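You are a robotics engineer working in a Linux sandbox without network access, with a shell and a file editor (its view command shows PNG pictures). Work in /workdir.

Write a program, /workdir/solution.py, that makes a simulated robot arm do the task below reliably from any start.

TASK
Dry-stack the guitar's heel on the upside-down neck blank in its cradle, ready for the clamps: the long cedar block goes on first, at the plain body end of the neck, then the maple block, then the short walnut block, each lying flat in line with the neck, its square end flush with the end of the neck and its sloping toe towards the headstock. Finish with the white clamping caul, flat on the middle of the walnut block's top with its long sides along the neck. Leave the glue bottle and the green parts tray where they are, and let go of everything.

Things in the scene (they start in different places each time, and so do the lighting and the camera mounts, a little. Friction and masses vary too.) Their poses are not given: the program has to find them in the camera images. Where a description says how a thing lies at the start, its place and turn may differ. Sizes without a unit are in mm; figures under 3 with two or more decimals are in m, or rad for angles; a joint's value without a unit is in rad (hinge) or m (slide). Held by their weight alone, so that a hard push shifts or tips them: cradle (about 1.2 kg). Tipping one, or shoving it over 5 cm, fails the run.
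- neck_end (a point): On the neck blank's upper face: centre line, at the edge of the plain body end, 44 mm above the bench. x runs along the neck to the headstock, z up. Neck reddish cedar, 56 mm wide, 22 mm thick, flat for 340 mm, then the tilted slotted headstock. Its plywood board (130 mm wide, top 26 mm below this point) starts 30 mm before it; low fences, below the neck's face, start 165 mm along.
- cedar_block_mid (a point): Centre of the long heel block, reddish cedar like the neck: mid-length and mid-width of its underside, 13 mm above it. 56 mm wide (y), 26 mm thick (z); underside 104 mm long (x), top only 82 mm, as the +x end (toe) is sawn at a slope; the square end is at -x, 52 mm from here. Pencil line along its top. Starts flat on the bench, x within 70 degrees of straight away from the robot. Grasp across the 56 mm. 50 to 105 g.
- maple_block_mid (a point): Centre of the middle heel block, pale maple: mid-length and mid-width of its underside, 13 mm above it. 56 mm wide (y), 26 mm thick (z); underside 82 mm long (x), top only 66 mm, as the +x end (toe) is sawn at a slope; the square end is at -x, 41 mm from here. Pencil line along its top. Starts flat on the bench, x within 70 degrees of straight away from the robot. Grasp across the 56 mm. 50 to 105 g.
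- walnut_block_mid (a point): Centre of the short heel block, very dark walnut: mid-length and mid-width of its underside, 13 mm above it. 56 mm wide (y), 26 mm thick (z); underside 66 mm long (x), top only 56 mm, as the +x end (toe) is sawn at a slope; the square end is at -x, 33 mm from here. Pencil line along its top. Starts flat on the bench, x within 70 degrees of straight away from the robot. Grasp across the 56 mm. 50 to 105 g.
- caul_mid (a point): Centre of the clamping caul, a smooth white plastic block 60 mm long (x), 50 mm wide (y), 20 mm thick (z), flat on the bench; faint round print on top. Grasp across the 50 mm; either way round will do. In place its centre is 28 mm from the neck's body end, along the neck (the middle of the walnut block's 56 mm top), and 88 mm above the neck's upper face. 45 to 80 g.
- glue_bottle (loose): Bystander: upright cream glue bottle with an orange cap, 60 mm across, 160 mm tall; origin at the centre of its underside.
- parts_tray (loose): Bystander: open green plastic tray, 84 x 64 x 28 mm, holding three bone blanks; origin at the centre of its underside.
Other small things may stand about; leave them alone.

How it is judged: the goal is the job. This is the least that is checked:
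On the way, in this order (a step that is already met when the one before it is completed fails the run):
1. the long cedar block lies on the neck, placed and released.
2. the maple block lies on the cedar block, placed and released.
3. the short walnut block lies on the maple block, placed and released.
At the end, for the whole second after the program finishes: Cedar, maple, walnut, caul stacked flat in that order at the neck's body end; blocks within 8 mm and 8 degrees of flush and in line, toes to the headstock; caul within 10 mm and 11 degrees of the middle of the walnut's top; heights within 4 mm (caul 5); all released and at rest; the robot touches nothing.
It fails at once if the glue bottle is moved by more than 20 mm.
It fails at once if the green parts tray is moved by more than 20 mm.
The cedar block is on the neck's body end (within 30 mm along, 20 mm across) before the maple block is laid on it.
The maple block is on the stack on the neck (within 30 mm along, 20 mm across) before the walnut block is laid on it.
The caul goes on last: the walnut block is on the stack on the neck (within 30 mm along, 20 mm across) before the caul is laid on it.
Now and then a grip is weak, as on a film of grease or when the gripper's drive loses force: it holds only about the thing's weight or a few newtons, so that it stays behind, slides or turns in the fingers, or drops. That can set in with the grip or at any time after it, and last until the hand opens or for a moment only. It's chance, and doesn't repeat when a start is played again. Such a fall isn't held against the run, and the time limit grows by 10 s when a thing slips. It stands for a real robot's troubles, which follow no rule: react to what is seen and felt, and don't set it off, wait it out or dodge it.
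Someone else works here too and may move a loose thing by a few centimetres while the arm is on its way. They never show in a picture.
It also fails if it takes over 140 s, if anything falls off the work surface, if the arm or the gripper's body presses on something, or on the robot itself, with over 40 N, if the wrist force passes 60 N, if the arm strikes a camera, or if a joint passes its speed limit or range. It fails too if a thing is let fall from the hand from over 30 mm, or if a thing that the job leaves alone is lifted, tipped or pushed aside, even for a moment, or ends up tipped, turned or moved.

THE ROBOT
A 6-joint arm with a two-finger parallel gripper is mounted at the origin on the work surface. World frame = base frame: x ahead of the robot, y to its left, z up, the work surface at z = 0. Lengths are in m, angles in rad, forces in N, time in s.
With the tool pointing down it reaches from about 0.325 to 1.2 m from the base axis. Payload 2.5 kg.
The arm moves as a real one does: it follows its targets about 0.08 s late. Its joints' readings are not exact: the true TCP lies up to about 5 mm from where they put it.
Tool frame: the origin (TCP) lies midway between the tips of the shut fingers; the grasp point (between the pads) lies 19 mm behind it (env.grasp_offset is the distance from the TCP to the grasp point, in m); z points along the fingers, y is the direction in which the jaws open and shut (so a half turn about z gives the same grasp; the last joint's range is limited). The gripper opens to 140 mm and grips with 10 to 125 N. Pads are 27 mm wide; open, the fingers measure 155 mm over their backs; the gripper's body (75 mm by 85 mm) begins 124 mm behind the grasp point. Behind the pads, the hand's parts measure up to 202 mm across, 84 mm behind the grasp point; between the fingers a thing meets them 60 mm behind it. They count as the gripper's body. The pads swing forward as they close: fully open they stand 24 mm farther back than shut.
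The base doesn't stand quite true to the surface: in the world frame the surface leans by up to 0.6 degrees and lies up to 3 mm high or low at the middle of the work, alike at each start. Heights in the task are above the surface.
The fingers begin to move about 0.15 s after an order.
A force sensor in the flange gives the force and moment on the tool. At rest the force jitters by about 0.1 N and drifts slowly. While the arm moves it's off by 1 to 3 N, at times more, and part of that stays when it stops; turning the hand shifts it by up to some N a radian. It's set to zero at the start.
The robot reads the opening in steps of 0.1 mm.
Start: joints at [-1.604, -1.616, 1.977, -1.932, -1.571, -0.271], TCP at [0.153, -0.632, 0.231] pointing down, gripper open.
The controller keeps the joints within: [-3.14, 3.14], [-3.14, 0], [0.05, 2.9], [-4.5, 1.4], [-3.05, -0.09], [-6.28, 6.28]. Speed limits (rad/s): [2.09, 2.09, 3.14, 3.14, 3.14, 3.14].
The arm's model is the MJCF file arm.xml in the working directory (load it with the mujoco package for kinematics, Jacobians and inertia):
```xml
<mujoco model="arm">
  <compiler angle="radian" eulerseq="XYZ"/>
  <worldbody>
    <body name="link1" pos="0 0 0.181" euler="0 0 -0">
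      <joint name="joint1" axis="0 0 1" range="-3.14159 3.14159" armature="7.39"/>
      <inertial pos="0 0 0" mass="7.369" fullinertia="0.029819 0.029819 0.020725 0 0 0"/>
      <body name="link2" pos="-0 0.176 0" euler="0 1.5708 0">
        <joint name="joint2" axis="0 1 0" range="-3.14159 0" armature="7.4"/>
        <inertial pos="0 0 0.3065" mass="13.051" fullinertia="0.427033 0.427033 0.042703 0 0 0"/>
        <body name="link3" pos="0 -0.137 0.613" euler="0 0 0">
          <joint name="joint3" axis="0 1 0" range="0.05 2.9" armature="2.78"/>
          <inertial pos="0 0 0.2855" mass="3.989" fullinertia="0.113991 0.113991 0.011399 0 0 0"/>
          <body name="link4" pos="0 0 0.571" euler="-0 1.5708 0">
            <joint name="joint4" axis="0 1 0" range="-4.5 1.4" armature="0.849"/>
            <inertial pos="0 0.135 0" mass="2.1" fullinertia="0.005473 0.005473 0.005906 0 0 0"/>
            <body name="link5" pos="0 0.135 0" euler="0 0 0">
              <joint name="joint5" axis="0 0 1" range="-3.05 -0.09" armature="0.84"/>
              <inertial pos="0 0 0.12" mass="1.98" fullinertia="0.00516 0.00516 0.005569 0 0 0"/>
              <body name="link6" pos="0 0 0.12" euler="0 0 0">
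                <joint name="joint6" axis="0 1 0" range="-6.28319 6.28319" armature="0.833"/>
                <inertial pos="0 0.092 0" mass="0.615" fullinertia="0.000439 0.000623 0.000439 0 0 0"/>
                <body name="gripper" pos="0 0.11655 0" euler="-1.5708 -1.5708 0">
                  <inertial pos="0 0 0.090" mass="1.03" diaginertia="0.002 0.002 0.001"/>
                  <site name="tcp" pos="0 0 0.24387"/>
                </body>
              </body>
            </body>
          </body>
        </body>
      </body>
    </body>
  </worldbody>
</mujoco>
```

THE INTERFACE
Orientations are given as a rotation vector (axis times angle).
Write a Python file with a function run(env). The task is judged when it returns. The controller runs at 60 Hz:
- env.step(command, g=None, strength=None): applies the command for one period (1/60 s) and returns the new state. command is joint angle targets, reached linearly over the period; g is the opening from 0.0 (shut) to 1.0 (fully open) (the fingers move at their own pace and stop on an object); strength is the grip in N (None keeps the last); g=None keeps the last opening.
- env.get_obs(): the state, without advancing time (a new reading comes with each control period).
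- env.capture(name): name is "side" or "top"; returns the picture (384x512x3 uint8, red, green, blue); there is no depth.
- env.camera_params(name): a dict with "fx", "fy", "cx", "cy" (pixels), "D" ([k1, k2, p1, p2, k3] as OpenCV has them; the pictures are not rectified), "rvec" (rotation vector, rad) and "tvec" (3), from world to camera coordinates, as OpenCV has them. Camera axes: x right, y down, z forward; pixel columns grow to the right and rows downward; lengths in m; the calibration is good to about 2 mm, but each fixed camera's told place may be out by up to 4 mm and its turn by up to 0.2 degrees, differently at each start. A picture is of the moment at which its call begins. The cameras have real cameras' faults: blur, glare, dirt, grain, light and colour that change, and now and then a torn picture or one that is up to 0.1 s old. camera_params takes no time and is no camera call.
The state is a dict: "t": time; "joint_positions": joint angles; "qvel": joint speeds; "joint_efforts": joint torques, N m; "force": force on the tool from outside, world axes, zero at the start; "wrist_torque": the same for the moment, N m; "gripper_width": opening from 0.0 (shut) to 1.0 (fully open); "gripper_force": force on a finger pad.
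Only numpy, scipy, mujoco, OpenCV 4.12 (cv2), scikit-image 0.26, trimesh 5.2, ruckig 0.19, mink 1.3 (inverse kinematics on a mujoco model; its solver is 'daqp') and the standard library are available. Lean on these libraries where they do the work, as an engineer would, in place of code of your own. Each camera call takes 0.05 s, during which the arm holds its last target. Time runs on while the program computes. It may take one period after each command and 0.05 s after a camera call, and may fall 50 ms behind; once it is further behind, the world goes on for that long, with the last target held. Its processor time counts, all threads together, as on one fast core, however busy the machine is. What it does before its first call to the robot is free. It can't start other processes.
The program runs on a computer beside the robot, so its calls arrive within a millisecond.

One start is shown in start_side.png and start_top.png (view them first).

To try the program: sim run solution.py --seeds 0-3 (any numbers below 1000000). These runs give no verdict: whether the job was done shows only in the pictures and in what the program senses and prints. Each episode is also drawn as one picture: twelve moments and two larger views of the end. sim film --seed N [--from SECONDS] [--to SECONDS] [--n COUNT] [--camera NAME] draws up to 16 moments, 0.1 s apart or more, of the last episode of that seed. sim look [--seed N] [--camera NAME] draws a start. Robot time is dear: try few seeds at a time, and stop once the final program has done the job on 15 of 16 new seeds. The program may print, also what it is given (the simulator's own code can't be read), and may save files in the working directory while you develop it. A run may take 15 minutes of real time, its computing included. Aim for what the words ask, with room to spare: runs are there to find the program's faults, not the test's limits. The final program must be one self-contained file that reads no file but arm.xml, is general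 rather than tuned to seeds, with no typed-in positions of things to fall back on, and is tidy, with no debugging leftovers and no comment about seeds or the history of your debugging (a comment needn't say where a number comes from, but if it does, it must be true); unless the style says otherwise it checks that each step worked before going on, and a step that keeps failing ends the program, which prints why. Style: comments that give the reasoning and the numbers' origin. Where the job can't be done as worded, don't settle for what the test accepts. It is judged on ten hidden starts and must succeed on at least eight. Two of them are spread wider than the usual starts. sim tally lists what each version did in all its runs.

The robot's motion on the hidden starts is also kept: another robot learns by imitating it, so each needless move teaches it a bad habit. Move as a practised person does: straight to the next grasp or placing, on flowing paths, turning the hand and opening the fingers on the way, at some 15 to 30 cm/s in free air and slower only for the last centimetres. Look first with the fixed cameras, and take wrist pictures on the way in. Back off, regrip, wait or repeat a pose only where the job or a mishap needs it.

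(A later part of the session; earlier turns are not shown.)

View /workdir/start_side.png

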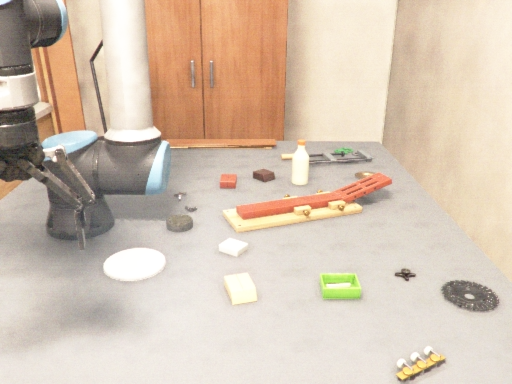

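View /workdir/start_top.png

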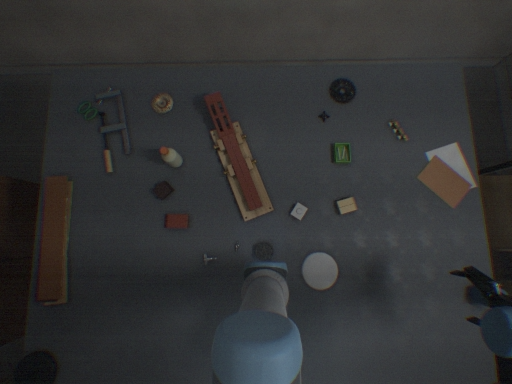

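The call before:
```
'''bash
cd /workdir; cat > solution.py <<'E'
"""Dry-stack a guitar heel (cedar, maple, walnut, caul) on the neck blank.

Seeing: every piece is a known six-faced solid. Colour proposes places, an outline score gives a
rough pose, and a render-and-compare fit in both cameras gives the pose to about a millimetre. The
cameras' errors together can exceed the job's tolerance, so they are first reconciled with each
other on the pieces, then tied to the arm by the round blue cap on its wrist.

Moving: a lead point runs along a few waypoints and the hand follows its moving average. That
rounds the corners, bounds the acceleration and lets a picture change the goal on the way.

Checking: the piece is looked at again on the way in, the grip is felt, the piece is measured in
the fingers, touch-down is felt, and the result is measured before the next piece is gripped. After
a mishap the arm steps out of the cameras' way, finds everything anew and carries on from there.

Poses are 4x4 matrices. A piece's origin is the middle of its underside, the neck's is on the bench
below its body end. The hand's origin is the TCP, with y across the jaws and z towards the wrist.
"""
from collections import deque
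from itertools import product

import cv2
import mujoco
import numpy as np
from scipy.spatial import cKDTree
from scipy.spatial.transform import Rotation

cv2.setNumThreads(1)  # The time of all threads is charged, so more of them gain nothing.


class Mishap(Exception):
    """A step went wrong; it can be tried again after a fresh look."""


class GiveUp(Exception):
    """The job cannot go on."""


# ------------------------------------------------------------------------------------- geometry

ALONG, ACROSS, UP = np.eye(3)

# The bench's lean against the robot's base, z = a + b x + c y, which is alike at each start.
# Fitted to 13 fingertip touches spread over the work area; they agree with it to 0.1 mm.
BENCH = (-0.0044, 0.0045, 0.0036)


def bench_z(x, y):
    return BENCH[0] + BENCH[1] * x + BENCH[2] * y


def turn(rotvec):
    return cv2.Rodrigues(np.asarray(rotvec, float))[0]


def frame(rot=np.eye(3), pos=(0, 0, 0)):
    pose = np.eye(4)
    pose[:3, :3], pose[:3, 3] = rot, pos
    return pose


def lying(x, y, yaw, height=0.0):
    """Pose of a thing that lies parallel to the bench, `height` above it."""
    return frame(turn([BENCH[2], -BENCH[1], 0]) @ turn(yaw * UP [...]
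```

                score, pose = search(self.sights(views, NECK, guess, 0), swivelled(guess, [-2, -1, 0, 1, 2]), shifts)[0]
                score += vote(self.sights(views, BOARD, pose, 0), pose, grid(0.008, 0.004)).max()
                found.append((score, pose))
        if not found:
            raise GiveUp("the neck is not to be seen")
        return max(found, key=lambda f: f[0])[1]

    def peaks(self, heat, pts, count):
        """The hottest few places that the arm could reach, at least 5 cm apart."""
        heat, pts = heat.ravel().copy(), pts.reshape(-1, 3)
        heat[np.hypot(*pts[:, :2].T) < 0.3] = 0
        for _ in range(count):
            place = pts[heat.argmax()]
            heat[np.linalg.norm(pts - place, axis=1) < 0.05] = 0
            yield place

    def find_piece(self, views, piece):
        """A piece that lies flat, anywhere on the free bench."""
        pts = self.bench_points(0.008, piece.height)
        heat = sum(view.spots(piece.material, pts) for view in views)
        for solid, pose in self.bodies():
            heat[solid.outside(pose, pts).max(-1) < 0.02] = 0
        found = []
        for place in self.peaks(heat, pts, 5):
            guess = lying(*place[:2], 0)
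            sights = self.sights(views, piece, guess, 0)
            found.append(search(sights, swivelled(guess, range(-90, 90, 15)), grid(0.016, 0.004))[0])
        score, pose = max(found, key=lambda f: f[0])
        if score < 0.4:
            raise GiveUp(f"the {piece.material} is not to be seen")
        return self.choose_heading(views, piece, pose)

    def choose_heading(self, views, piece, rough):
        """Fits each quarter turn of a rough pose and keeps the one that explains the pictures best."""
        sights = self.sights(views, piece, rough, 0)
        patches, found = [Patch(sight, rough) for sight in sights], []
        for quarter in (0, 90) if piece is CAUL else (0, 90, 180, 270):
            score, pose = search(sights, swivelled(rough, quarter + np.array([-7, 0, 7])), grid(0.015, 0.003))[0]
            cost, pose = refine(patches, pose)
            # Toes start pointing away from the robot; that only settles close calls.
            backwards = 0 if piece is CAUL else np.interp(abs(np.degrees(yaw_of(pose))), [90, 125], [0, 0.25])
            found.append((np.log(cost) - 1.5 * score + backwards, pose))
        return min(found, key=lambda f: f[0])[1]

    def reconcile(self, views, rounds):
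        """Adjusts both cameras and all known things together, so that the two pictures agree."""
        solids, first = list(self.poses), 6 * len(views)
        # The cameras' leeway is a little over half of their stated worst errors, 4 mm and 0.2 degrees.
        prior = np.r_[np.tile([0.0025] * 3 + [0.002] * 3, len(views)), np.tile([0.02, 0.02, 0.2], len(solids))] ** -2
        patches = [[Patch(sight, self.poses[s]) for sight in self.sights(views, s, self.poses[s], 0)] for s in solids]
        total = np.zeros(len(prior))
        for _ in range(rounds):
            h, g = np.diag(prior), -prior * total
            for k, solid in enumerate(solids):
                pose = self.poses[solid]
                for v, patch in enumerate(patches[k]):
                    _, patch_h, patch_g = patch.compare(pose)
                    basis = np.zeros((6, len(prior)))
                    basis[:, 6 * v:6 * v + 6] = -FREE  # moving a camera moves the thing the other way
                    basis[:3, 6 * v + 3:6 * v + 6] = np.cross(np.eye(3), pose[:3, 3] - patch.camera.eye)
                    basis[:, first + 3 * k:first + 3 * k + 3] = FLAT
                    h += basis.T @ patch_h @ basis / 20  # pixels along one edge err together
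                    g += basis.T @ patch_g / 20
            step = 1.3 * np.linalg.solve(h, g)
            total += step
            for view, d in zip(views, step[:first].reshape(-1, 6)):
                view.camera.eye, view.camera.rot = view.camera.eye + d[:3], view.camera.rot @ turn(-d[3:])
            for solid, d in zip(solids, step[first:].reshape(-1, 3)):
                self.poses[solid] = lying(*(self.poses[solid][:2, 3] + d[:2]), yaw_of(self.poses[solid]) + d[2])

    def find_clutter(self, top):
        """Ground plan of the tray and of whatever else is neither bench, shadow nor a known thing."""
        bright, red, yellow = cv2.split(top.colour)
        odd = (bright > 0.22) | (bright < -0.8) | (np.hypot(red, yellow) > 0.16)
        odd &= silhouette(top.camera, [apply(p, s.corners) for s, p in self.bodies()] + list(top.arm), 3) == 0
        odd &= cv2.blur(np.float32(odd), (3, 3)) > 0.4  # lone pixels are grain
        return cKDTree(top.camera.at_height(np.argwhere(odd)[:, ::-1], 0.02)[:, :2])

    def clearance(self, pts, but=None):
        """Each point's distance from the nearest thing. Clutter counts as high as the tray, 28 mm."""
        gap = self.clutter.query(pts[..., :2], distance_upper_bound=0.03)[0]
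        gap = np.maximum(gap, pts[..., 2] - 0.028)
        for solid, pose in self.bodies(but) + [(FENCES, self.poses[NECK])]:
            gap = np.minimum(gap, solid.outside(pose, pts).max(-1))
        return gap

    def remember(self, top):
        """Keeps a picture of the bench without the arm, against which a dropped piece stands out."""
        cv2.copyTo(top.colour, 1 - silhouette(top.camera, top.arm, 6), self.backdrop)

    def match(self, sights, pose):
        """The pose's score as a share of what the same thing scored in this light at the first look."""
        usual = np.average([self.usual[s.solid, s.camera] for s in sights], 0, [s.share + 1e-6 for s in sights])
        return vote(sights, pose, grid(0.002, 0.002)).max() / usual

    def follow(self, views, solid):
        """Looks whether a flat-lying thing has been moved a few centimetres, and follows it if so."""
        pose = self.poses[solid]
        sights = self.sights(views, solid, pose)
        if not sights:
            return False
        before = self.match(sights, pose)
        if before < 0.8:
            headings = range(-16, 17, 2) if solid is NECK else range(-32, 33, 8)
            pose = search(sights, swivelled(pose, headings), grid(0.054, 0.006))[0][1]
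            sights = self.sights(views, solid, pose, 0.25)
            if not sights:
                return False
            pose = search(sights, swivelled(pose, [0] if solid is NECK else [-4, 0, 4]), grid(0.006, 0.002))[0][1]
        if solid is NECK:
            pose = self.slide_neck(views, pose)
        if np.allclose(pose, self.poses[solid], atol=0.003):
            return False
        pose = refine([Patch(sight, pose) for sight in sights], pose)[1]
        after = self.match(sights, pose)
        if after < max(0.6, before) or np.abs(apply(pose - self.poses[solid], solid.corners)).max() < 0.003:
            return False
        self.poses[solid] = pose
        return True

    def slide_neck(self, views, pose):
        """A shift along the neck hardly shows on its long edges, so its end is sought by itself."""
        sights = self.sights(views, NECK_END, pose, 0.6)
        if not sights:
            return pose
        shifts = np.arange(-0.05, 0.051, 0.002)[:, None] * pose[:3, 0]
        score = vote(sights, pose, shifts)
        return moved(pose, shifts[score.argmax()]) if score.max() > score[len(score) // 2] + 0.05 else pose

    def seat(self, piece):
        return self.poses[NECK] @ frame(pos=SEATS[piece])

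    def measure_seated(self, views, piece):
        """Fits a piece that should lie at its seat. Gives its pose, or None if it isn't seen there."""
        seat = self.seat(piece)
        sights = self.sights(views, piece, seat)
        if not sights:
            return None
        pose = search(sights, [seat], grid(0.004, 0.002))[0][1]
        pose = refine([Patch(sight, pose) for sight in sights], pose)[1]
        # Against the stack an outline is fainter than against the bench, cedar on cedar most of all.
        return pose if self.match(sights, pose) > (0.35 if piece is CEDAR else 0.5) else None

    def misfit(self, piece, pose):
        """How far a pose is from the piece's seat: along, across, up (m) and turned (rad)."""
        off = np.linalg.inv(self.seat(piece)) @ pose
        return np.r_[off[:3, 3], wrap(2 * yaw_of(off)) / 2 if piece is CAUL else yaw_of(off)]

    def fits(self, piece, pose):
        """5 mm and 5 degrees leave room for the measurement's error inside the job's 8 and 8."""
        limits = np.array([0.005, 0.005, 0.005, np.radians(5)]) * (1.3 if piece is CAUL else 1)
        return pose is not None and tilt_of(pose) < 0.1 and (np.abs(self.misfit(piece, pose)) < limits).all()

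    def on_stack(self, piece):
        x, y, z = apply(np.linalg.inv(self.poses[NECK]) @ self.poses[piece], piece.middle)
        return -0.02 < x < 0.15 and abs(y) < 0.04 and z > NECK.height

    def find_fallen(self, views, piece):
        """A piece that may have fallen anywhere, on any face, or leaning on something."""
        top, last = views[0], self.poses.pop(piece)
        pts = self.bench_points(0.006, piece.height)
        change = np.linalg.norm((top.colour - self.backdrop) * np.float32([1, 2, 2]), axis=2).clip(0, 0.6)
        change *= (0.1 + top.likeness(piece.material)) * (1 - silhouette(top.camera, top.arm, 4))
        places = [apply(last, piece.middle), apply(self.seat(piece), piece.middle),
                  *self.peaks(sample(cv2.blur(change, (11, 11)), top.camera.project(pts)), pts, 2),
                  *self.peaks(sum(view.spots(piece.material, pts) for view in views), pts, 2)]
        levels = [0.0, BOARD.height] + [SEATS[p][2] for p in PIECES[:PIECES.index(piece) + 1]]

        def tried(place, rots, level, shifts):
            xy = top.camera.at_height(top.camera.project(place), level + piece.height / 2)[:2]
            guesses = [resting(piece, rot, xy, level) for rot in rots]
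            return search(self.sights(views, piece, guesses[0], 0), guesses, shifts)

        # Flat poses are enough to tell where it is; then every attitude is tried at that place.
        yaws = [turn(a * UP) for a in np.radians(range(0, 360, 15))]
        rough = [f for place in places for level in levels for f in tried(place, yaws[:12], level, grid(0.02, 0.004))]
        place = apply(max(rough, key=lambda f: f[0] - self.sunk(piece, f[1]))[1], piece.middle)
        rests = RESTS[:2] + RESTS[3:4] if piece is CAUL else RESTS
        flat = [f for level in levels for rest in rests
                for f in tried(place, [yaw @ rest for yaw in yaws], level, grid(0.016, 0.004))[:4]]
        leans = [turn(a * yaw[0]) for a in np.radians([15, 30, 45]) for yaw in yaws[::3]]
        ray = (place - top.camera.eye) / (place - top.camera.eye)[2]
        shifts = np.concatenate([grid(0.012, 0.004) + z * ray for z in np.arange(0, 0.05, 0.005)])
        leaning = tried(place, [yaw @ lean for yaw in yaws for lean in leans], 0.0, shifts)

        flat, leaning = (sorted(f, key=lambda f: self.sunk(piece, f[1]) - f[0])[:8] for f in (flat, leaning))
        anchor = max(flat[0], leaning[0], key=lambda f: f[0])[1]
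        sights = self.sights(views, piece, anchor, 0)
        patches, found = [Patch(sight, anchor) for sight in sights], []
        # A free pose always fits a little better than a flat one, so it has to win by a margin.
        for guesses, basis, handicap in ((flat, FLAT, 0.0), (leaning, FREE, 0.25)):
            for _, pose in guesses:
                cost, pose = refine(patches, pose, basis, 15)
                found.append((np.log(cost + 1) - 1.5 * vote(sights, pose)[0] + self.sunk(piece, pose) + handicap, pose))
        pose = min(found, key=lambda f: f[0])[1]
        if self.match(sights, pose) < 0.4:
            self.poses[piece] = last
            raise Mishap(f"the {piece.material} is not to be seen")
        self.poses[piece] = pose

    def sunk(self, piece, pose):
        """Penalty for a pose that reaches more than 4 mm into the bench or into another thing."""
        pts = apply(pose, np.r_[piece.points, (piece.corners + piece.middle) / 2])
        depth = max([(bench_z(*pts[:, :2].T) - pts[:, 2]).max()]
                    + [-s.outside(p, pts).max(1).min() for s, p in self.bodies(piece)])
        return 100 * max(0, depth - 0.004)


NECK_END = Solid("cedar", 0.0, 0.040, 0.040, 0.056, 0.022, 0.044, open_end=True)


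# --------------------------------------------------------------------------------------- the arm

MODEL = mujoco.MjModel.from_xml_path("arm.xml")
PERIOD = 1 / 60
FULL_OPENING = 0.140
GRIP = 30.0  # N: many times what 105 g needs
CRUISE, RISE, EASE, CREEP = 0.28, 0.20, 0.05, 0.012  # m/s; a knock was measured at about 1 N per mm/s
TURN_RATE = 1.4  # rad/s; with the base's own turning, the last joint stays well under its 3.14
SMOOTHING = np.convolve(np.ones(16), np.ones(8)) / 128  # up to cruise in 0.4 s, at about 1 m/s^2
BALL = np.array([d for d in product((-1, 0, 1), repeat=3) if any(d)], float)
BALL /= np.linalg.norm(BALL, axis=1, keepdims=True)


def pad_setback(opening):
    """How far the pads stand behind their shut place: an arc that gives the stated 24 mm when open."""
    return 0.1 * (0.9988 - np.sqrt(1 - (opening / 0.2 - 0.049) ** 2))


def hand_points(opening):
    """Corners of the hand's cross-sections, as [side, level, corner], from the fingertips to the body."""
    inner, tip = opening / 2, pad_setback(opening)
    knuckle = max(0.066, inner + 0.031)  # 202 mm across when fully open
    levels = ((tip, 0.0135, inner, inner + 0.008), (tip + 0.025, 0.0135, inner, inner + 0.010),
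              (0.065, 0.015, inner, inner + 0.022), (0.103, 0.020, 0.01, knuckle),
              (0.143, 0.020, 0.0, knuckle), (0.145, 0.043, 0.0, 0.043))
    return np.array([[[(x, side * y, z) for x in (-half, half) for y in (near, far)]
                      for z, half, near, far in levels] for side in (-1, 1)])


class Arm:
    """Streams smooth hand motion. Poses going in and out are in the cameras' frame."""

    def __init__(self, env):
        self.env, self.data = env, mujoco.MjData(MODEL)
        self.obs = env.get_obs()
        self.history = deque([self.obs] * 20, 20)
        self.q = np.array(self.obs["joint_positions"])
        self.opening = FULL_OPENING
        self.offset = np.zeros(3)  # from where the joints put the hand to where the cameras see it
        self.lead = np.zeros(6)
        self.halt()

    def kinematics(self, q):
        self.data.qpos[:] = q
        mujoco.mj_kinematics(MODEL, self.data)
        return frame(self.data.site_xmat[0].reshape(3, 3) * [1, -1, -1], self.data.site_xpos[0])

    def hand(self):
        return moved(self.kinematics(self.obs["joint_positions"]), self.offset)

    def width(self):
        return self.obs["gripper_width"] * FULL_OPENING

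    def push(self):
        """Upward force against that of a moment ago, which cancels the sensor's wandering zero."""
        return self.obs["force"][2] - np.median([obs["force"][2] for obs in self.history])

    def coordinates(self, pose, near):
        """x, y, z, yaw, pitch and roll as the joints reckon them, with the yaw closest to `near`'s."""
        yaw, pitch, roll = Rotation.from_matrix(pose[:3, :3]).as_euler("ZYX")
        return np.r_[pose[:3, 3] - self.offset, near[3] + wrap(yaw - near[3]), pitch, roll]

    def pose_at(self, point):
        return frame(turn(point[3] * UP) @ turn(point[4] * ACROSS) @ turn(point[5] * ALONG), point[:3] + self.offset)

    def solve(self, pose, rounds):
        """Joint angles for a pose, by Newton steps from the last command, which keeps its branch."""
        q, jac = self.q, np.zeros((6, 6))
        for _ in range(rounds):
            now = self.kinematics(q)
            mujoco.mj_comPos(MODEL, self.data)
            mujoco.mj_jacSite(MODEL, self.data, jac[:3], jac[3:], 0)
            error = np.r_[pose[:3, 3] - self.offset - now[:3, 3],
                          Rotation.from_matrix(pose[:3, :3] @ now[:3, :3].T).as_rotvec()]
            step = np.linalg.solve(jac, error)
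            q = q + step / max(1, np.abs(step).max() / 0.5)
        return q

    def shape(self, q):
        """Clouds of points whose hulls enclose the arm; the radii are estimates from the pictures."""
        hand = self.kinematics(q)
        shoulder, elbow, wrist1, wrist2, wrist3 = self.data.xpos[2:7]
        sideways = self.data.xmat[2].reshape(3, 3)[:, 1]
        links = ((shoulder, elbow + 0.137 * sideways, 0.09), (elbow, elbow + 0.137 * sideways, 0.09),
                 (elbow, wrist1, 0.058), (wrist1, wrist2, 0.068), (wrist2, wrist3, 0.06),
                 (apply(hand, 0.39 * UP), apply(hand, 0.185 * UP), 0.052))
        clouds = [np.r_[a + radius * BALL, b + radius * BALL] for a, b, radius in links]
        for finger in hand_points(self.width()):
            clouds += [apply(hand, part.reshape(-1, 3)) for part in (finger[:3], finger[2:5])]
        return [cloud + self.offset for cloud in clouds]

    def swept(self):
        """The arm's shape over the last 0.1 s, since a picture can be that old."""
        old = next(obs for obs in self.history if obs["t"] > self.obs["t"] - 0.11)
        return [np.r_[a, b] for a, b in zip(*(self.shape(obs["joint_positions"]) for obs in (old, self.obs)))]

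    def go(self, legs):
        """Replaces the route by (pose, speed) legs; the motion under way blends into it."""
        self.route, point = deque(), self.lead
        for pose, speed in legs:
            point = self.coordinates(pose, point)
            self.route.append((point, speed))

    def halt(self):
        """Stops dead where the hand is; for contacts at low speed."""
        self.lead = self.coordinates(self.hand(), self.lead)
        self.route, self.trail = deque(), np.tile(self.lead, (len(SMOOTHING), 1))

    def moving(self):
        return bool(self.route) or np.abs(SMOOTHING @ self.trail - self.lead).max() > 2e-4

    def tick(self, periods=1):
        """Advances the route by some periods and sends one command."""
        for _ in range(periods):
            left = PERIOD
            while self.route and left > 0:
                goal, speed = self.route[0]
                d = goal - self.lead
                need = max(np.linalg.norm(d[:3]) / speed, np.linalg.norm(d[3:] * [1, 2, 2]) / TURN_RATE, 1e-9)
                self.lead = self.lead + d * min(1, left / need)
                if need <= left:
                    self.route.popleft()
                left -= need
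            self.trail = np.vstack([self.trail[1:], self.lead])
        self.q = self.solve(self.pose_at(SMOOTHING @ self.trail), 2)
        self.obs = self.env.step(self.q, self.opening / FULL_OPENING, GRIP)
        self.history.append(self.obs)

    def finish(self):
        while self.moving():
            self.tick()

    def wait(self, seconds):
        for _ in range(round(seconds / PERIOD)):
            self.tick()

    def look(self, camera):
        """A picture on the move. The target is held for three periods meanwhile, so the commands
        before and after it each run ahead to make that up, and the arm hardly slows."""
        self.tick(2)
        self.tick(2)
        view = View(camera, self.env.capture(camera.name), self.swept())
        return view


# --------------------------------------------------------------------------------------- the job

class Job:
    TRIES = 6  # mishaps allowed for each piece

    def __init__(self, env):
        self.env, self.arm = env, Arm(env)
        self.cameras = [Camera(name, env.camera_params(name)) for name in ("top", "side")]
        self.scene = Scene(self.still_views())
        self.unchecked = None  # a piece that has been laid but not yet measured

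    def still_views(self):
        """The median of three pictures each, which is proof against a torn one and cuts the grain."""
        shots = [[self.env.capture(camera.name) for camera in self.cameras] for _ in range(3)]
        return [View(camera, np.maximum(np.minimum(a, b), np.minimum(np.maximum(a, b), c)), self.arm.swept())
                for camera, a, b, c in zip(self.cameras, *shots)]

    def look(self):
        return [self.arm.look(camera) for camera in self.cameras]

    def tie_to_cameras(self, top, hand):
        """Updates the arm's offset from a top view taken while the hand was steady and upright."""
        offset = cap_offset(top, moved(hand, -self.arm.offset)) if tilt_of(hand) < 0.1 else None
        if offset is not None:
            self.arm.offset = offset

    def plan_grasp(self, piece, target):
        """Chooses (hand in the piece's frame, gripped size, opening, target) for room and least turning.

        Upright across the width is the rule. Leaning the hand, gripping off the middle and opening
        less get it past close neighbours; the steep leans and the other axis turn a fallen piece over."""
        pose, options, clouds = self.scene.poses[piece], [], []
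        targets = [target, target @ frame(turn(np.pi * UP))] if piece is CAUL else [target]
        jaws = ((np.eye(3), piece.width), (turn(np.pi / 2 * ALONG), piece.height))
        leans = [turn(a * ACROSS) for a in np.radians(range(-180, 180, 15))]
        for goal, (axes, size), lean, flip in product(targets, jaws, leans, (np.eye(3), turn(np.pi * UP))):
            rot = axes @ lean @ flip
            ends = [p[:3, :3] @ rot for p in (pose, goal)]
            if min(end[2, 2] for end in ends) < np.cos(np.radians(52)):
                continue
            # The fingertips go as deep as leaves their lowest corner 4 mm above the piece's lowest.
            depth = min([0.02] + [(-((piece.corners - piece.middle) @ p[2, :3]).min() - 0.004 - 0.0135 * abs(end[2, 0])
                                   - (size / 2 + 0.02) * abs(end[2, 1])) / end[2, 2]
                                  for p, end in zip((pose, goal), ends)])
            to_pick = wrap(yaw_of(ends[0]) - self.arm.lead[3])
            to_place = wrap(yaw_of(ends[1]) - yaw_of(ends[0]))
            if np.abs(self.arm.lead[3] + np.cumsum([to_pick, to_place])).max() > 4.5:  # the last joint's range
                continue
            effort = 0.1 * (abs(to_pick) + abs(to_place)) + 2 * sum(tilt_of(end) for end in ends)
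            for shift, spare in product((0, -0.008, 0.008), (0.013, 0.010, 0.007)):
                grasp = frame(rot, piece.middle + shift * ALONG - (depth + pad_setback(size)) * rot[:, 2])
                options.append((effort + 40 * abs(shift) + (0.013 - spare) ** 2 / 0.004 ** 2,
                                grasp, size, size + 2 * spare, goal))
                clouds.append(apply(pose @ grasp, hand_points(size + 2 * spare)[:, :, 1::2].reshape(-1, 3)))
        if not options:
            raise GiveUp(f"the {piece.material} lies so that it cannot be gripped")
        gaps = self.scene.clearance(np.array(clouds), piece).min(1)
        best = np.argmin([option[0] for option in options] + ((0.010 - gaps).clip(0) / 0.004) ** 2)
        if gaps[best] < -0.003:
            raise GiveUp(f"there is no room for the fingers round the {piece.material}")
        return options[best][1:]

    def plan_transit(self, start, end, piece=None, held=None):
        """Legs from `start` straight over to `end`, raised only as far as 15 mm of room demands."""
        arm = self.arm
        pts = hand_points(max(arm.opening, piece.width if piece else 0))[:, :, 1::2].reshape(-1, 3)
        if held is not None:
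            pts = np.r_[pts, apply(held, piece.corners), apply(held, piece.points[::6])]
        a = arm.coordinates(start, arm.lead)
        path = np.linspace(a, arm.coordinates(end, a), 16)
        # The arm can't reach inside 0.325 m, so a line that cuts closer bows outwards.
        radius = np.hypot(*path[:, :2].T)
        path[:, :2] *= np.maximum(1, min(0.36, radius[0], radius[-1]) / radius)[:, None]
        flat = np.array([apply(arm.pose_at(point * [1, 1, 0, 1, 1, 1]), pts) for point in path])
        ends = path[[0, -1], 2]
        for floor in np.arange(ends.min(), max(ends.min(), 0.2) + 0.001, 0.015):  # 0.2 m clears even the bottle
            path[:, 2] = np.linspace(*np.maximum(ends, floor), len(path))
            if self.scene.clearance((flat + path[:, None, 2:3] * UP)[1:-1], piece if held is not None else None).min() > 0.015:
                break
        return ([(arm.pose_at(path[0]), RISE)] + [(arm.pose_at(point), CRUISE) for point in path[1:]] + [(end, RISE)])

    def way_out(self):
        """Where the open hand is clear of the piece it last stood round, if it isn't clear already."""
        here = self.arm.pose_at(self.arm.lead)
        tips = apply(here, np.array([(0, y, 0) for y in (-0.04, 0, 0.04)]))
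        return here @ frame(pos=0.048 * UP) if self.scene.clearance(tips).min() < 0.015 else here

    def check_laid(self, views, piece):
        pose = self.scene.measure_seated(views, piece)
        if not self.scene.fits(piece, pose):
            return False
        self.scene.poses[piece] = pose
        return True

    def reach(self, piece, target):
        """Brings the open fingers round the piece, looking twice on the way in case things have moved."""
        arm, scene = self.arm, self.scene

        def aim():
            grasp, size, arm.opening, goal = self.plan_grasp(piece, target())
            at = scene.poses[piece] @ grasp
            tall = max(0.022, apply(np.linalg.inv(grasp), piece.corners)[:, 2].max())
            above, near = (at @ frame(pos=(tall + gap) * UP) for gap in (0.03, 0.012))
            arm.go(self.plan_transit(self.way_out(), above) + [(near, 0.1), (at, EASE)])
            return grasp, size, goal, at

        grasp, size, goal, at = aim()
        # At 0.22 m the top camera still sees past the wrist; the second look is the last that
        # leaves time to change course.
        for distance in (0.22, 0.0):
            start = arm.obs["t"]
            while len(arm.route) > 2 and (np.linalg.norm((arm.hand() - at)[:2, 3]) > distance or arm.obs["t"] < start + 0.7):
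                arm.tick()
            if distance and len(arm.route) <= 2:
                continue
            views = self.look()
            if self.unchecked and self.check_laid(views, self.unchecked):
                self.unchecked = None
            if tilt_of(scene.poses[piece]) < 0.05 and not scene.on_stack(piece) and scene.follow(views, piece):
                print(f"The {piece.material} has been moved; following it.")
                grasp, size, goal, at = aim()
        if self.unchecked:
            raise Mishap(f"the {self.unchecked.material} is not clearly in place")
        sights = scene.sights(views, piece, scene.poses[piece], 0.6)
        if sights and scene.match(sights, scene.poses[piece]) < 0.35:
            raise Mishap(f"the {piece.material} is no longer where it was")
        while arm.route or np.linalg.norm((arm.hand() - at)[:3, 3]) > 0.004:  # the fingers start 0.15 s late
            arm.tick()
            if arm.push() > 9:
                arm.halt()
                raise Mishap(f"a finger met something on its way down to the {piece.material}")
        return grasp, size, goal

    def grip(self, piece, size):
        """Closes the fingers and feels whether they hold the piece; a weak grip is taken once more."""
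        arm, opening = self.arm, self.arm.opening
        for _ in range(2):
            arm.opening = 0.0
            arm.wait(0.25)
            views = self.look()
            if arm.obs["gripper_force"] < GRIP / 2:
                arm.wait(0.15)
            if arm.obs["gripper_force"] > GRIP / 2:
                break
            print(f"The grip on the {piece.material} is weak; gripping again.")
            self.let_go(opening)
        # A firm grip reads up to 2 mm under the true size. A block taken end to end reads 4 mm or more over.
        if arm.obs["gripper_force"] < GRIP / 2 or not -0.005 < arm.width() - size < 0.002:
            width = arm.width()
            self.let_go(opening)
            raise Mishap(f"no good grip on the {piece.material} (fingers at {1000 * width:.0f} mm)")
        return views

    def let_go(self, opening):
        self.arm.opening = opening
        self.arm.wait(0.2)  # by then the pads are free, and the next move starts gently

    def measure_held(self, side, hand, piece, held):
        """The piece's pose in the hand as the side camera sees it. The pads fix all but the slide
        along them and the turn between them."""
        pose = hand @ held
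        sights = self.scene.sights([side], piece, pose, 0.3)
        if not sights:
            return held
        x, y, z = hand[:3, :3].T
        score, best = search(sights, [pose], grid(0.006, 0.002, x, z))[0]
        if self.scene.match(sights, best) < 0.6:
            wide = search(sights, swivelled(pose, range(-48, 49, 8), y), grid(0.024, 0.003, x, z))[0]
            if wide[0] > score + 0.1:
                best = wide[1]
        basis = np.c_[np.r_[x, 0, 0, 0], np.r_[z, 0, 0, 0], np.r_[0, 0, 0, y]]
        seen = np.linalg.inv(hand) @ refine([Patch(sights[0], best)], best, basis)[1]
        if Rotation.from_matrix(seen[:3, :3] @ held[:3, :3].T).magnitude() > np.radians(5):
            return seen
        # A late picture of the sinking hand shows the piece too high, so only a clear sag counts.
        slide = apply(seen - held, piece.middle)
        return moved(held, [slide[0], 0, slide[2] if slide[2] < -0.003 else 0])

    def carry_on(self, piece, size):
        """One period with the piece in the hand. If it is lost, the fingers run shut."""
        self.arm.tick()
        if self.arm.width() < size - 0.008:
            raise Mishap(f"the {piece.material} slipped out of the fingers")

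    def transfer(self, piece, place=None):
        """Takes a piece to its seat, or to a given place on the bench."""
        arm, scene = self.arm, self.scene

        def target():
            return scene.seat(piece) if place is None else place

        grasp, size, goal = self.reach(piece, target)
        way_round, opening = np.linalg.inv(target()) @ goal, size + 0.026
        views = self.grip(piece, size)
        self.tie_to_cameras(views[0], arm.hand())
        scene.remember(views[0])
        self.follow_cradle(views)
        # Closing has centred and squared the piece; along the pads it stays where it was seen.
        held = np.linalg.inv(grasp)
        held[0, 3] = (np.linalg.inv(arm.hand()) @ scene.poses[piece])[0, 3]

        def over(height):
            return moved(target() @ way_round @ np.linalg.inv(held), height * UP)

        legs = self.plan_transit(moved(arm.hand(), 0.045 * UP), over(0.036), piece, held)
        arm.go(legs + [(over(0.010), EASE)])
        while arm.route:
            self.carry_on(piece, size)
            if len(arm.route) == 1 and arm.push() > 9:  # it has slipped and hangs low
                arm.halt()
                arm.go([(moved(arm.hand(), 0.012 * UP), EASE)])
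                arm.finish()
        top = arm.look(self.cameras[0])
        self.tie_to_cameras(top, arm.hand())
        side = arm.look(self.cameras[1])
        before = moved(arm.pose_at(arm.lead))
        held = self.measure_held(side, arm.hand(), piece, held)
        self.follow_cradle([top, side])
        if np.abs(apply((over(0.010) - before) @ held, piece.corners)).max() > 0.006:
            arm.go([(over(0.012), 2 * EASE)])  # a large correction is finished in the air
            arm.finish()
        arm.go([(over(0.004), EASE), (over(-0.004), CREEP)])
        while arm.moving() and arm.push() < (1.8 if arm.hand()[2, 3] < over(0.003)[2, 3] else 6):
            self.carry_on(piece, size)
        arm.halt()
        scene.poses[piece] = target() @ way_round
        self.let_go(opening)
        self.unchecked = piece if place is None else None

    def follow_cradle(self, views):
        """If the cradle has been moved, what lies on it has gone along."""
        scene, before = self.scene, self.scene.poses[NECK]
        riders = [piece for piece in PIECES if scene.on_stack(piece)]
        if scene.follow(views, NECK):
            print("The cradle has been moved; following it.")
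            for piece in riders:
                scene.poses[piece] = scene.poses[NECK] @ np.linalg.inv(before) @ scene.poses[piece]

    def step_aside(self, places):
        """Takes the hand the shortest way to where it hides none of the places from either camera."""
        arm, start = self.arm, self.way_out()
        pts = np.concatenate([place + grid(0.06, 0.06) for place in places])
        options = []
        for radius, bearing in product((0.42, 0.55), np.arange(-1.3, 1.31, 0.2)):
            pose = lying(radius * np.cos(bearing), radius * np.sin(bearing), yaw_of(start), 0.21)
            shape = arm.shape(arm.solve(pose, 8))
            hidden = sum(sample(silhouette(c, shape, 3), c.project(pts)).mean() for c in self.cameras)
            options.append((5 * hidden + np.linalg.norm((pose - start)[:3, 3]), pose))
        arm.go([(start, RISE)] + self.plan_transit(moved(start, 0.03 * UP), min(options, key=lambda o: o[0])[1]))
        arm.finish()

    def survey(self, piece):
        """After a mishap with a piece: gets out of the way and finds where everything is now."""
        arm, scene = self.arm, self.scene
        below_hand = arm.hand()[:3, 3] * [1, 1, 0]
        arm.opening = max(arm.opening, piece.width + 0.026)
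        self.step_aside([below_hand, scene.poses[piece][:3, 3], scene.seat(MAPLE)[:3, 3]])
        views = self.still_views()
        self.follow_cradle(views)
        self.unchecked = None
        for other in reversed(PIECES):
            if scene.on_stack(other):
                if self.check_laid(views, other):
                    continue
            elif other is not piece:
                scene.follow(views, other)
                sights = scene.sights(views, other, scene.poses[other])
                if not sights or scene.match(sights, scene.poses[other]) > 0.7:
                    continue
            scene.find_fallen(views, other)
        scene.remember(views[0])

    def free_place(self, piece, rot):
        """The nearest place on the open bench where the piece can be set down with room round it."""
        pts = self.scene.bench_points(0.03, 0.01).reshape(-1, 3)
        radius = np.hypot(*pts[:, :2].T)
        pts = pts[(radius > 0.5) & (radius < 0.75) & (np.abs(pts[:, 1]) < np.minimum(0.5, 1.2 * pts[:, 0]))]
        room = self.scene.clearance(pts[:, None] + grid(0.06, 0.03), piece).clip(None, 0.03).min(1)
        from_bottle = np.linalg.norm(pts - self.scene.bottle[:3, 3], axis=1).clip(None, 0.28)
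        cost = np.linalg.norm(pts - self.scene.poses[piece][:3, 3], axis=1) - 30 * room - 5 * from_bottle
        return resting(piece, rot, pts[cost.argmin(), :2])

    def lay(self, piece):
        """Gets one piece to its seat, first clearing the stack above it or standing it up if need be."""
        scene = self.scene
        for upper in reversed(PIECES[PIECES.index(piece) + 1:]):
            if scene.on_stack(upper):
                self.transfer(upper, self.free_place(upper, turn(yaw_of(scene.poses[upper]) * UP)))
        x, y, z = scene.poses[piece][:3, :3].T
        if z[2] < -0.2 or abs(y[2]) > 0.78:
            # One grip turns a piece by a quarter turn at most. From its back or its side, the way
            # to its underside leads over its square end.
            upright = Rotation.align_vectors([UP], [x])[0].as_matrix() @ scene.poses[piece][:3, :3]
            self.transfer(piece, self.free_place(piece, upright))
        self.transfer(piece)

    def final_check(self):
        """Lifts the hand off the caul and measures the whole stack from the side."""
        self.arm.go([(moved(self.way_out(), 0.03 * UP), RISE)])
        self.arm.finish()
        views = self.still_views()
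        for piece in PIECES:
            if not self.check_laid(views, piece):
                raise Mishap(f"the {piece.material} is not clearly in place")

    def run(self):
        scene, mishaps, upset = self.scene, dict.fromkeys(PIECES, 0), False
        piece = PIECES[0]
        while True:
            try:
                if upset:
                    self.survey(piece)
                waiting = [p for p in PIECES if not scene.fits(p, scene.poses[p])]
                if not waiting:
                    if not upset:
                        self.final_check()
                    return
                piece, upset = waiting[0], False
                self.lay(piece)
            except Mishap as mishap:
                print(f"At {self.arm.obs['t']:.1f} s: {mishap}.")
                mishaps[piece] += 1
                upset = True
                if mishaps[piece] >= self.TRIES:
                    raise GiveUp(f"the {piece.material} has failed {self.TRIES} times") from None


def run(env):
    try:
        Job(env).run()
        print("The heel is stacked.")
    except GiveUp as reason:
        print(f"Stopped: {reason}.")
E
cat > wrap.py <<'E'

import pickle as _pk, time as _tm, os as _os
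_run=run;_S={}
def note(k,v):
    if _S['f'].tell()>50e6: _S['n']+=1;_S['f']=open(_S['d']+'/%d.pkl'%_S['n'],'wb')
    _pk.dump((k,_S['e'].get_obs()['t'],v),_S['f']);_S['f'].flush()
class _Env:
    def __init__(s,e): s.e=e;s.camera_params=e.camera_params;s.get_obs=e.get_obs;s.t=0;s.n=0
    def step(s,q,g=None,strength=None):
        o=s.e.step(q,g,strength);note('step',(np.array(q),g,o))
        if o['t']-s.t>0.02+0.05*s.n and np.abs(s.v if hasattr(s,'v') else 0).max()>0.05: print('  stall %.2f at %.1f'%(o['t']-s.t-0.0167-0.05*s.n,s.t))
        s.t=o['t'];s.n=0;s.v=o['qvel'];return o
    def capture(s,n):
        o=s.e.get_obs();im=s.e.capture(n);s.n+=1;note('pic',(n,o,im));return im
def _spy(cls,name,after):
    f=getattr(cls,name)
    def g(*a,**k):
        r=f(*a,**k);after(r,*a);return r
    setattr(cls,name,g)
_t=lambda:'%5.1f'%_S['e'].get_obs()['t']
def _state(j): return dict(poses={('neck' if s is NECK else s.material):p for s,p in j.scene.poses.items()},cams=[(c.eye,c.rot) for c in j.cameras],offset=j.arm.offset,hand=j.arm.hand())
_spy(Job,'__init__',lambda r,j,e:(_S.update(j=j),note('init',_state(j)),print(_t(),'start')))
_spy(Job,'tie_to_cameras',lambda r,j,top,h:note('tie',_state(j)))
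_spy(Job,'let_go',lambda r,j,o:note('letgo',_state(j)))
_spy(Job,'survey',lambda r,j,o:note('survey',_state(j)))
_spy(Scene,'match',lambda r,sc,si,p:_S.update(m=r,si=''.join(s.camera.name[0] for s in si)) or note('match',(si[0].solid is NECK,si[0].solid.material,_S['si'],r)))
_spy(Job,'measure_held',lambda r,j,side,hand,piece,held:(note('held',(piece.material,hand,held,r)),print(_t(),'held',piece.material,(r-held)[[0,2],3]*1000,'rot %.0f m %.2f'%(np.degrees(tilt_of(r@np.linalg.inv(held))),_S['m']),'off',j.arm.offset[:2]*1000,'tilt %.0f F %.0f'%(np.degrees(tilt_of(hand)),j.arm.obs['gripper_force']))))
_spy(Scene,'measure_seated',lambda r,sc,v,p:(note('seated',(p.material,_S['si'],None if r is None else sc.misfit(p,r))),print(_t(),'   seated',p.material,_S['si'],'m %.2f'%_S['m'],None if r is None else sc.misfit(p,r)[[0,1,3]]*[1000,1000,57.3])))
_spy(Scene,'find_fallen',lambda r,sc,v,p:print(_t(),'fallen',p.material,'m %.2f'%_S['m'],(np.linalg.inv(sc.poses[NECK])@sc.poses[p])[:3,3]*1000,Rotation.from_matrix(sc.poses[p][:3,:3]).as_euler('ZYX',True)))
def run(env):
    np.set_printoptions(precision=1,suppress=True,linewidth=200)
    P={c:env.camera_params(c) for c in ('top','side')}
    d='data/g_%d'%int(abs(P['top']['tvec'][2])*1e9);_os.makedirs(d,exist_ok=True);print('FILE',d)
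    _S.update(e=env,d=d,n=0,f=open(d+'/0.pkl','wb'),m=0,si='');note('params',P)
    _run(_Env(env))
E
cat > go.sh <<'E'
#!/bin/bash
cat solution.py $2 wrap.py > dev.py
sim run dev.py --seeds $1 | tee -a runs.log | awk '/^seed.*drawn/{last=$0;next} /^seed/{s=$2; sub(":","",s)} /FILE/{system("rm -rf data/r"s"; mv "$2" data/r"s);next} /printed:/{next} {sub(/\(forces smoothed.*limit\)/,"");print} END{print last}'
E
df -h . | tail -1; ./go.sh 0-3
```

```text
/dev/vda        252G  2.6G   79G   4% /
seed 0: ran (84.75 s, 10.62 s of it while the program computed)
  peaks : {'wrist_N': 11.64, 'joint_speed': 0.77}
      1.1 start
      6.2 held cedar [-4.6  0. ] rot 0 m 0.72 off [-1.3  1.8] tilt 0 F 30
      8.5    seated cedar t m 1.03 [ 1.1  0.2 -0.2]
     12.9 held maple [1.1 0. ] rot 0 m 0.66 off [-1.1  2. ] tilt 0 F 30
     15.6    seated maple ts m 0.84 [-0.1  2.   2.7]
     20.3 held walnut [5.6 0. ] rot 0 m 0.64 off [-1.2  2.3] tilt 0 F 30
     22.2    seated walnut s m 0.96 [-1.4  5.   3.2]
    At 24.7 s: the caul slipped out of the fingers.
     27.7 fallen caul m 1.20 [-125.5  268.6    0.2] [-155.4    0.3   -0.1]
     27.7    seated walnut ts m 1.21 [0.  0.6 2.4]
     27.7    seated maple s m 0.84 [-0.8  3.2  1. ]
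     27.7    seated cedar s m 0.50 [ 1.1 -1.2  1.9]
      stall 1.35 at 26.0
     32.2 held caul [3.2 0. ] rot 0 m 0.80 off [-1.4  2.6] tilt 0 F 30
     34.1    seated cedar s m 0.53 [ 1.3 -1.7  2.1]
     34.1    seated maple s m 0.84 [-0.8  3.2  1.4]
     34.1    seated walnut s m 1.11 [-1.7  7.1  3.4]
    At 33.9 s: the walnut is not clearly in place.
      stall 0.08 at 33.9
     35.7    seated caul ts m 1.34 [-2.   0.6 -0.4]
     35.7    seated walnut s m 1.07 [-1.6  6.8  3.5]
     38.2 fallen walnut m 0.94 [31.6  6.2 96.2] [-20.5  -0.2   0.3]
     38.2    seated maple s m 0.83 [-0.6  3.4  0.4]
     38.2    seated cedar s m 0.49 [ 1.1 -1.3  2.1]
      stall 2.53 at 35.4
     42.3 held caul [0. 0.] rot 0 m 0.98 off [-1.1  1.3] tilt 0 F 32
     47.0 held walnut [1.6 0. ] rot 0 m 0.73 off [-1.5  2.1] tilt 0 F 30
     48.8    seated walnut s m 1.00 [-2.   5.1  3.8]
     49.3    seated walnut s m 0.91 [-2.3  6.3  3.8]
    At 49.3 s: the walnut is not clearly in place.
      stall 0.07 at 49.3
     53.0 fallen caul m 1.23 [-30.4 165.3   0.2] [-24.6  -0.1   0.3]
     53.0    seated walnut ts m 1.20 [-0.4  0.6  2.9]
     53.0    seated maple s m 0.82 [-0.7  3.2  1. ]
     53.0    seated cedar s m 0.51 [ 0.9 -0.9  1.9]
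      stall 1.88 at 50.8
     57.4 held caul [1.4 1.1] rot 5 m 0.78 off [-1.   2.3] tilt 0 F 30
     59.1    seated cedar s m 0.53 [ 0.9 -1.   2.2]
     59.1    seated maple s m 0.85 [-0.8  3.2  1.2]
     59.1    seated walnut s m 1.09 [-3.   7.2  3.7]
    At 58.8 s: the walnut is not clearly in place.
      stall 0.07 at 58.8
     60.6    seated caul ts m 1.36 [-0.2  0.6  0.5]
     60.6    seated walnut s m 1.06 [-2.8  6.9  3.7]
     62.8 fallen walnut m 0.99 [30.3  6.3 96.2] [-20.3  -0.2   0.3]
     62.8    seated maple s m 0.83 [-0.7  3.5  0.5]
     62.8    seated cedar s m 0.51 [ 0.8 -0.7  2.2]
      stall 2.19 at 60.3
     67.0 held caul [0. 0.] rot 0 m 0.98 off [-1.1  1.2] tilt 0 F 32
     71.6 held walnut [1.3 0. ] rot 0 m 0.71 off [-1.5  1.9] tilt 0 F 31
     73.4    seated walnut s m 1.00 [-1.8  5.5  2.9]
     74.0    seated walnut s m 0.91 [-2.2  6.8  2.9]
    At 73.9 s: the walnut is not clearly in place.
     77.3 fallen caul m 1.24 [-31.2 165.2   0.2] [-23.6  -0.1   0.3]
     77.3    seated walnut ts m 1.19 [-0.3  1.   2.1]
     77.3    seated maple s m 0.82 [-0.7  3.2  1. ]
     77.3    seated cedar s m 0.50 [ 0.9 -0.9  1.9]
      stall 1.65 at 75.3
     81.7 held caul [1.2 1.3] rot 5 m 0.82 off [-1.   2.2] tilt 0 F 30
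     83.5    seated cedar s m 0.54 [ 0.9 -1.1  2.3]
     83.5    seated maple s m 0.84 [-0.8  3.2  1.1]
     83.5    seated walnut s m 1.10 [-2.8  7.6  2.8]
    At 83.2 s: the walnut is not clearly in place.
    Stopped: the caul has failed 6 times.
seed 1: ran (36.71 s, 2.56 s of it while the program computed)
  peaks : {'wrist_N': 9.13, 'joint_speed': 0.72}
      1.1 start
      7.4 held cedar [1.4 0. ] rot 0 m 0.45 off [-6.3  2.2] tilt 0 F 30
      9.7    seated cedar ts m 0.93 [ 0.2  0.7 -1.7]
     14.2 held maple [6.2 0. ] rot 0 m 0.68 off [-6.3  2.1] tilt 0 F 31
     15.9    seated maple s m 0.88 [0.1 0.7 1.4]
     19.8 held walnut [3.1 0. ] rot 0 m 0.69 off [-6.8  2. ] tilt 0 F 30
     22.5    seated walnut t m 1.12 [-4.3 -0.9  0.9]
    At 24.8 s: the caul slipped out of the fingers.
     28.1 fallen caul m 1.10 [-225.  -463.7    0.2] [157.2   0.1  -0.3]
     28.1    seated walnut ts m 1.10 [ 0.1 -0.6  0.7]
     28.1    seated maple s m 0.93 [ 1.6  0.8 -0.5]
     28.1    seated cedar ts m 0.56 [-0.1 -1.8  1. ]
      stall 1.67 at 26.2
     33.5 held caul [1.6 0. ] rot 0 m 0.61 off [-6.6  2. ] tilt 0 F 30
     35.4    seated cedar s m 0.49 [ 1.1 -2.5 -0.8]
     35.4    seated maple s m 0.99 [ 1.6  1.1 -0.3]
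     35.4    seated walnut s m 1.14 [2.  2.9 1.6]
     35.4    seated caul s m 0.78 [ 0.5  0.4 -0. ]
    The heel is stacked.
seed 2: ran (35.34 s, 3.14 s of it while the program computed)
  peaks : {'wrist_N': 12.22, 'joint_speed': 0.81}; upsets: ['cradle was moved 19 mm at 3.6 s']
      1.1 start
    The cradle has been moved; following it.
      9.1 held cedar [7.7 0. ] rot 0 m 0.66 off [-0.3  2.7] tilt 0 F 30
     11.3    seated cedar s m 0.51 [-0.1  0.5 -0.8]
     15.2 held maple [1.5 0. ] rot 0 m 0.68 off [-0.2  2.8] tilt 0 F 30
     18.0    seated maple ts m 0.84 [-1.   1.8  0.5]
     22.8 held walnut [2.9 0. ] rot 0 m 0.89 off [-0.5  3.1] tilt 0 F 38
     24.3    seated walnut s m 0.93 [-1.   3.9  2.9]
     28.4 held caul [7.7 0. ] rot 0 m 0.59 off [-0.8  2.9] tilt 0 F 30
     30.3    seated cedar s m 0.44 [-0.6  1.3 -1.3]
     30.3    seated maple s m 1.02 [-1.6  4.1  0.5]
     30.3    seated walnut s m 1.22 [-1.9  5.4  1.6]
    At 30.0 s: the walnut is not clearly in place.
      stall 0.08 at 30.0
     31.8    seated caul ts m 1.20 [-0.2  1.8  1.4]
     31.8    seated walnut s m 1.23 [-1.9  5.5  1.5]
     34.0 fallen walnut m 1.17 [31.2  4.9 96.2] [-19.1  -0.2   0.3]
     34.0    seated maple s m 1.00 [-1.7  4.3  0.3]
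     34.0    seated cedar s m 0.45 [-0.6  1.5 -1.4]
    The heel is stacked.
seed 3: ran (98.32 s, 24.27 s of it while the program computed)
  peaks : {'wrist_N': 30.56, 'joint_speed': 0.8}; upsets: ['cradle was moved 25 mm at 3.1 s']
      1.0 start
    The cradle has been moved; following it.
      6.6 held cedar [-1.3  0. ] rot 0 m 0.62 off [-2.4  3.7] tilt 0 F 30
      8.4    seated cedar s m 0.64 [0.8 1.  0.9]
     12.4 held maple [0.8 0. ] rot 0 m 0.66 off [-2.6  3.4] tilt 0 F 30
     14.9    seated maple t m 1.08 [1.9 0.2 0.8]
     19.4 held walnut [11.2  0. ] rot 0 m 0.77 off [-2.6  3.3] tilt 0 F 30
     21.8    seated walnut s m 0.90 [-0.2  3.7  0.7]
     26.1 held caul [1.8 0. ] rot 0 m 0.68 off [-2.7  3.6] tilt 0 F 30
     28.0    seated cedar s m 0.53 [ 0.4 -2.7  1.1]
     28.0    seated maple s m 0.91 [-0.4  2.1 -1.5]
     28.1    seated walnut s m 0.84 [-0.7  6.7  1.4]
    At 27.7 s: the walnut is not clearly in place.
      stall 0.05 at 27.7
     29.6    seated caul ts m 1.27 [ 0.2 -0.1  1.7]
     29.6    seated walnut s m 0.86 [-0.7  6.7  1.5]
     31.9 fallen walnut m 0.63 [32.1  6.2 96.3] [ 5.2 -0.3  0.2]
     31.9    seated maple s m 0.91 [-0.7  2.2 -1.5]
     31.9    seated cedar s m 0.64 [ -3.1 -13.3   2.6]
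    At 29.3 s: the cedar is not to be seen.
      stall 4.58 at 29.3
     35.5    seated caul ts m 1.27 [0.2 0.  1.6]
     35.6    seated walnut s m 0.84 [-0.7  6.6  1.5]
     37.8 fallen walnut m 0.62 [32.2  6.  96.3] [ 5.1 -0.3  0.2]
     37.8    seated maple s m 0.92 [-2.3  1.9 -0.7]
     37.8    seated cedar s m 0.64 [-3.9 -5.6  4.4]
     40.3 fallen cedar m 0.44 [29.5  0.4 44.5] [-91.    0.2   0.3]
      stall 4.79 at 35.2
     45.1 held caul [-0.5  0. ] rot 0 m 0.80 off [-1.3  6.3] tilt 0 F 31
     50.7 held walnut [1.1 0. ] rot 0 m 0.67 off [-2.   6.1] tilt 0 F 31
     56.3 held maple [1.1 0. ] rot 0 m 0.72 off [-0.6  0.8] tilt 0 F 31
    At 59.6 s: a finger met something on its way down to the cedar.
     61.3    seated cedar ts m 0.83 [ 2.5 -0.2  0.9]
      stall 0.06 at 61.0
     65.9 held maple [1.2 0. ] rot 0 m 0.66 off [-2.7  3.3] tilt 0 F 30
     67.7    seated maple s m 0.88 [ 3.1  2.3 -0.1]
    The walnut has been moved; following it.
     71.7 held walnut [-0.6  0. ] rot 0 m 0.88 off [-2.6  3.6] tilt 0 F 31
     73.4    seated walnut s m 0.87 [ 0.6  4.9 -0.4]
     77.1 held caul [0.2 0. ] rot 0 m 0.63 off [-2.7  3.6] tilt 0 F 30
     79.0    seated cedar s m 0.52 [ -0.9 -22.4   0.5]
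    At 78.7 s: the cedar is not clearly in place.
      stall 0.08 at 78.7
     80.6    seated caul ts m 1.28 [ 0.8  0.1 -0.7]
     80.6    seated walnut s m 0.86 [0.  5.8 0.6]
     82.7 fallen walnut m 0.62 [32.9  5.1 96.3] [ 4.3 -0.3  0.2]
     82.7    seated maple s m 0.91 [-0.4  2.6 -1. ]
     82.7    seated cedar s m 0.55 [ -1.2 -19.8   1.8]
    At 80.3 s: the cedar is not to be seen.
      stall 4.29 at 80.3
     86.3    seated caul ts m 1.28 [ 0.8  0.1 -0.6]
     86.3    seated walnut s m 0.84 [0.1 5.7 0.5]
     89.4 fallen walnut m 0.59 [33.   5.1 96.3] [ 4.2 -0.3  0.2]
     89.4    seated maple s m 0.91 [-0.7  2.2 -0.7]
     89.4    seated cedar s m 0.56 [ -1.3 -23.3   1.3]
    At 86.0 s: the cedar is not to be seen.
      stall 5.92 at 86.0
     93.3    seated caul ts m 1.28 [ 0.6  0.1 -0.7]
     93.3    seated walnut s m 0.85 [0.  5.6 0.6]
     95.0 fallen walnut m 0.61 [32.9  4.9 96.3] [ 4.2 -0.3  0.2]
     95.0    seated maple s m 0.91 [-0.5  2.3 -0.8]
     95.0    seated cedar s m 0.53 [ -1.4 -22.9   1.3]
    At 93.0 s: the cedar is not to be seen.
    Stopped: the caul has failed 6 times.
4 run
seed 3 drawn, picture: /workdir/pics/film_36_3.png
```

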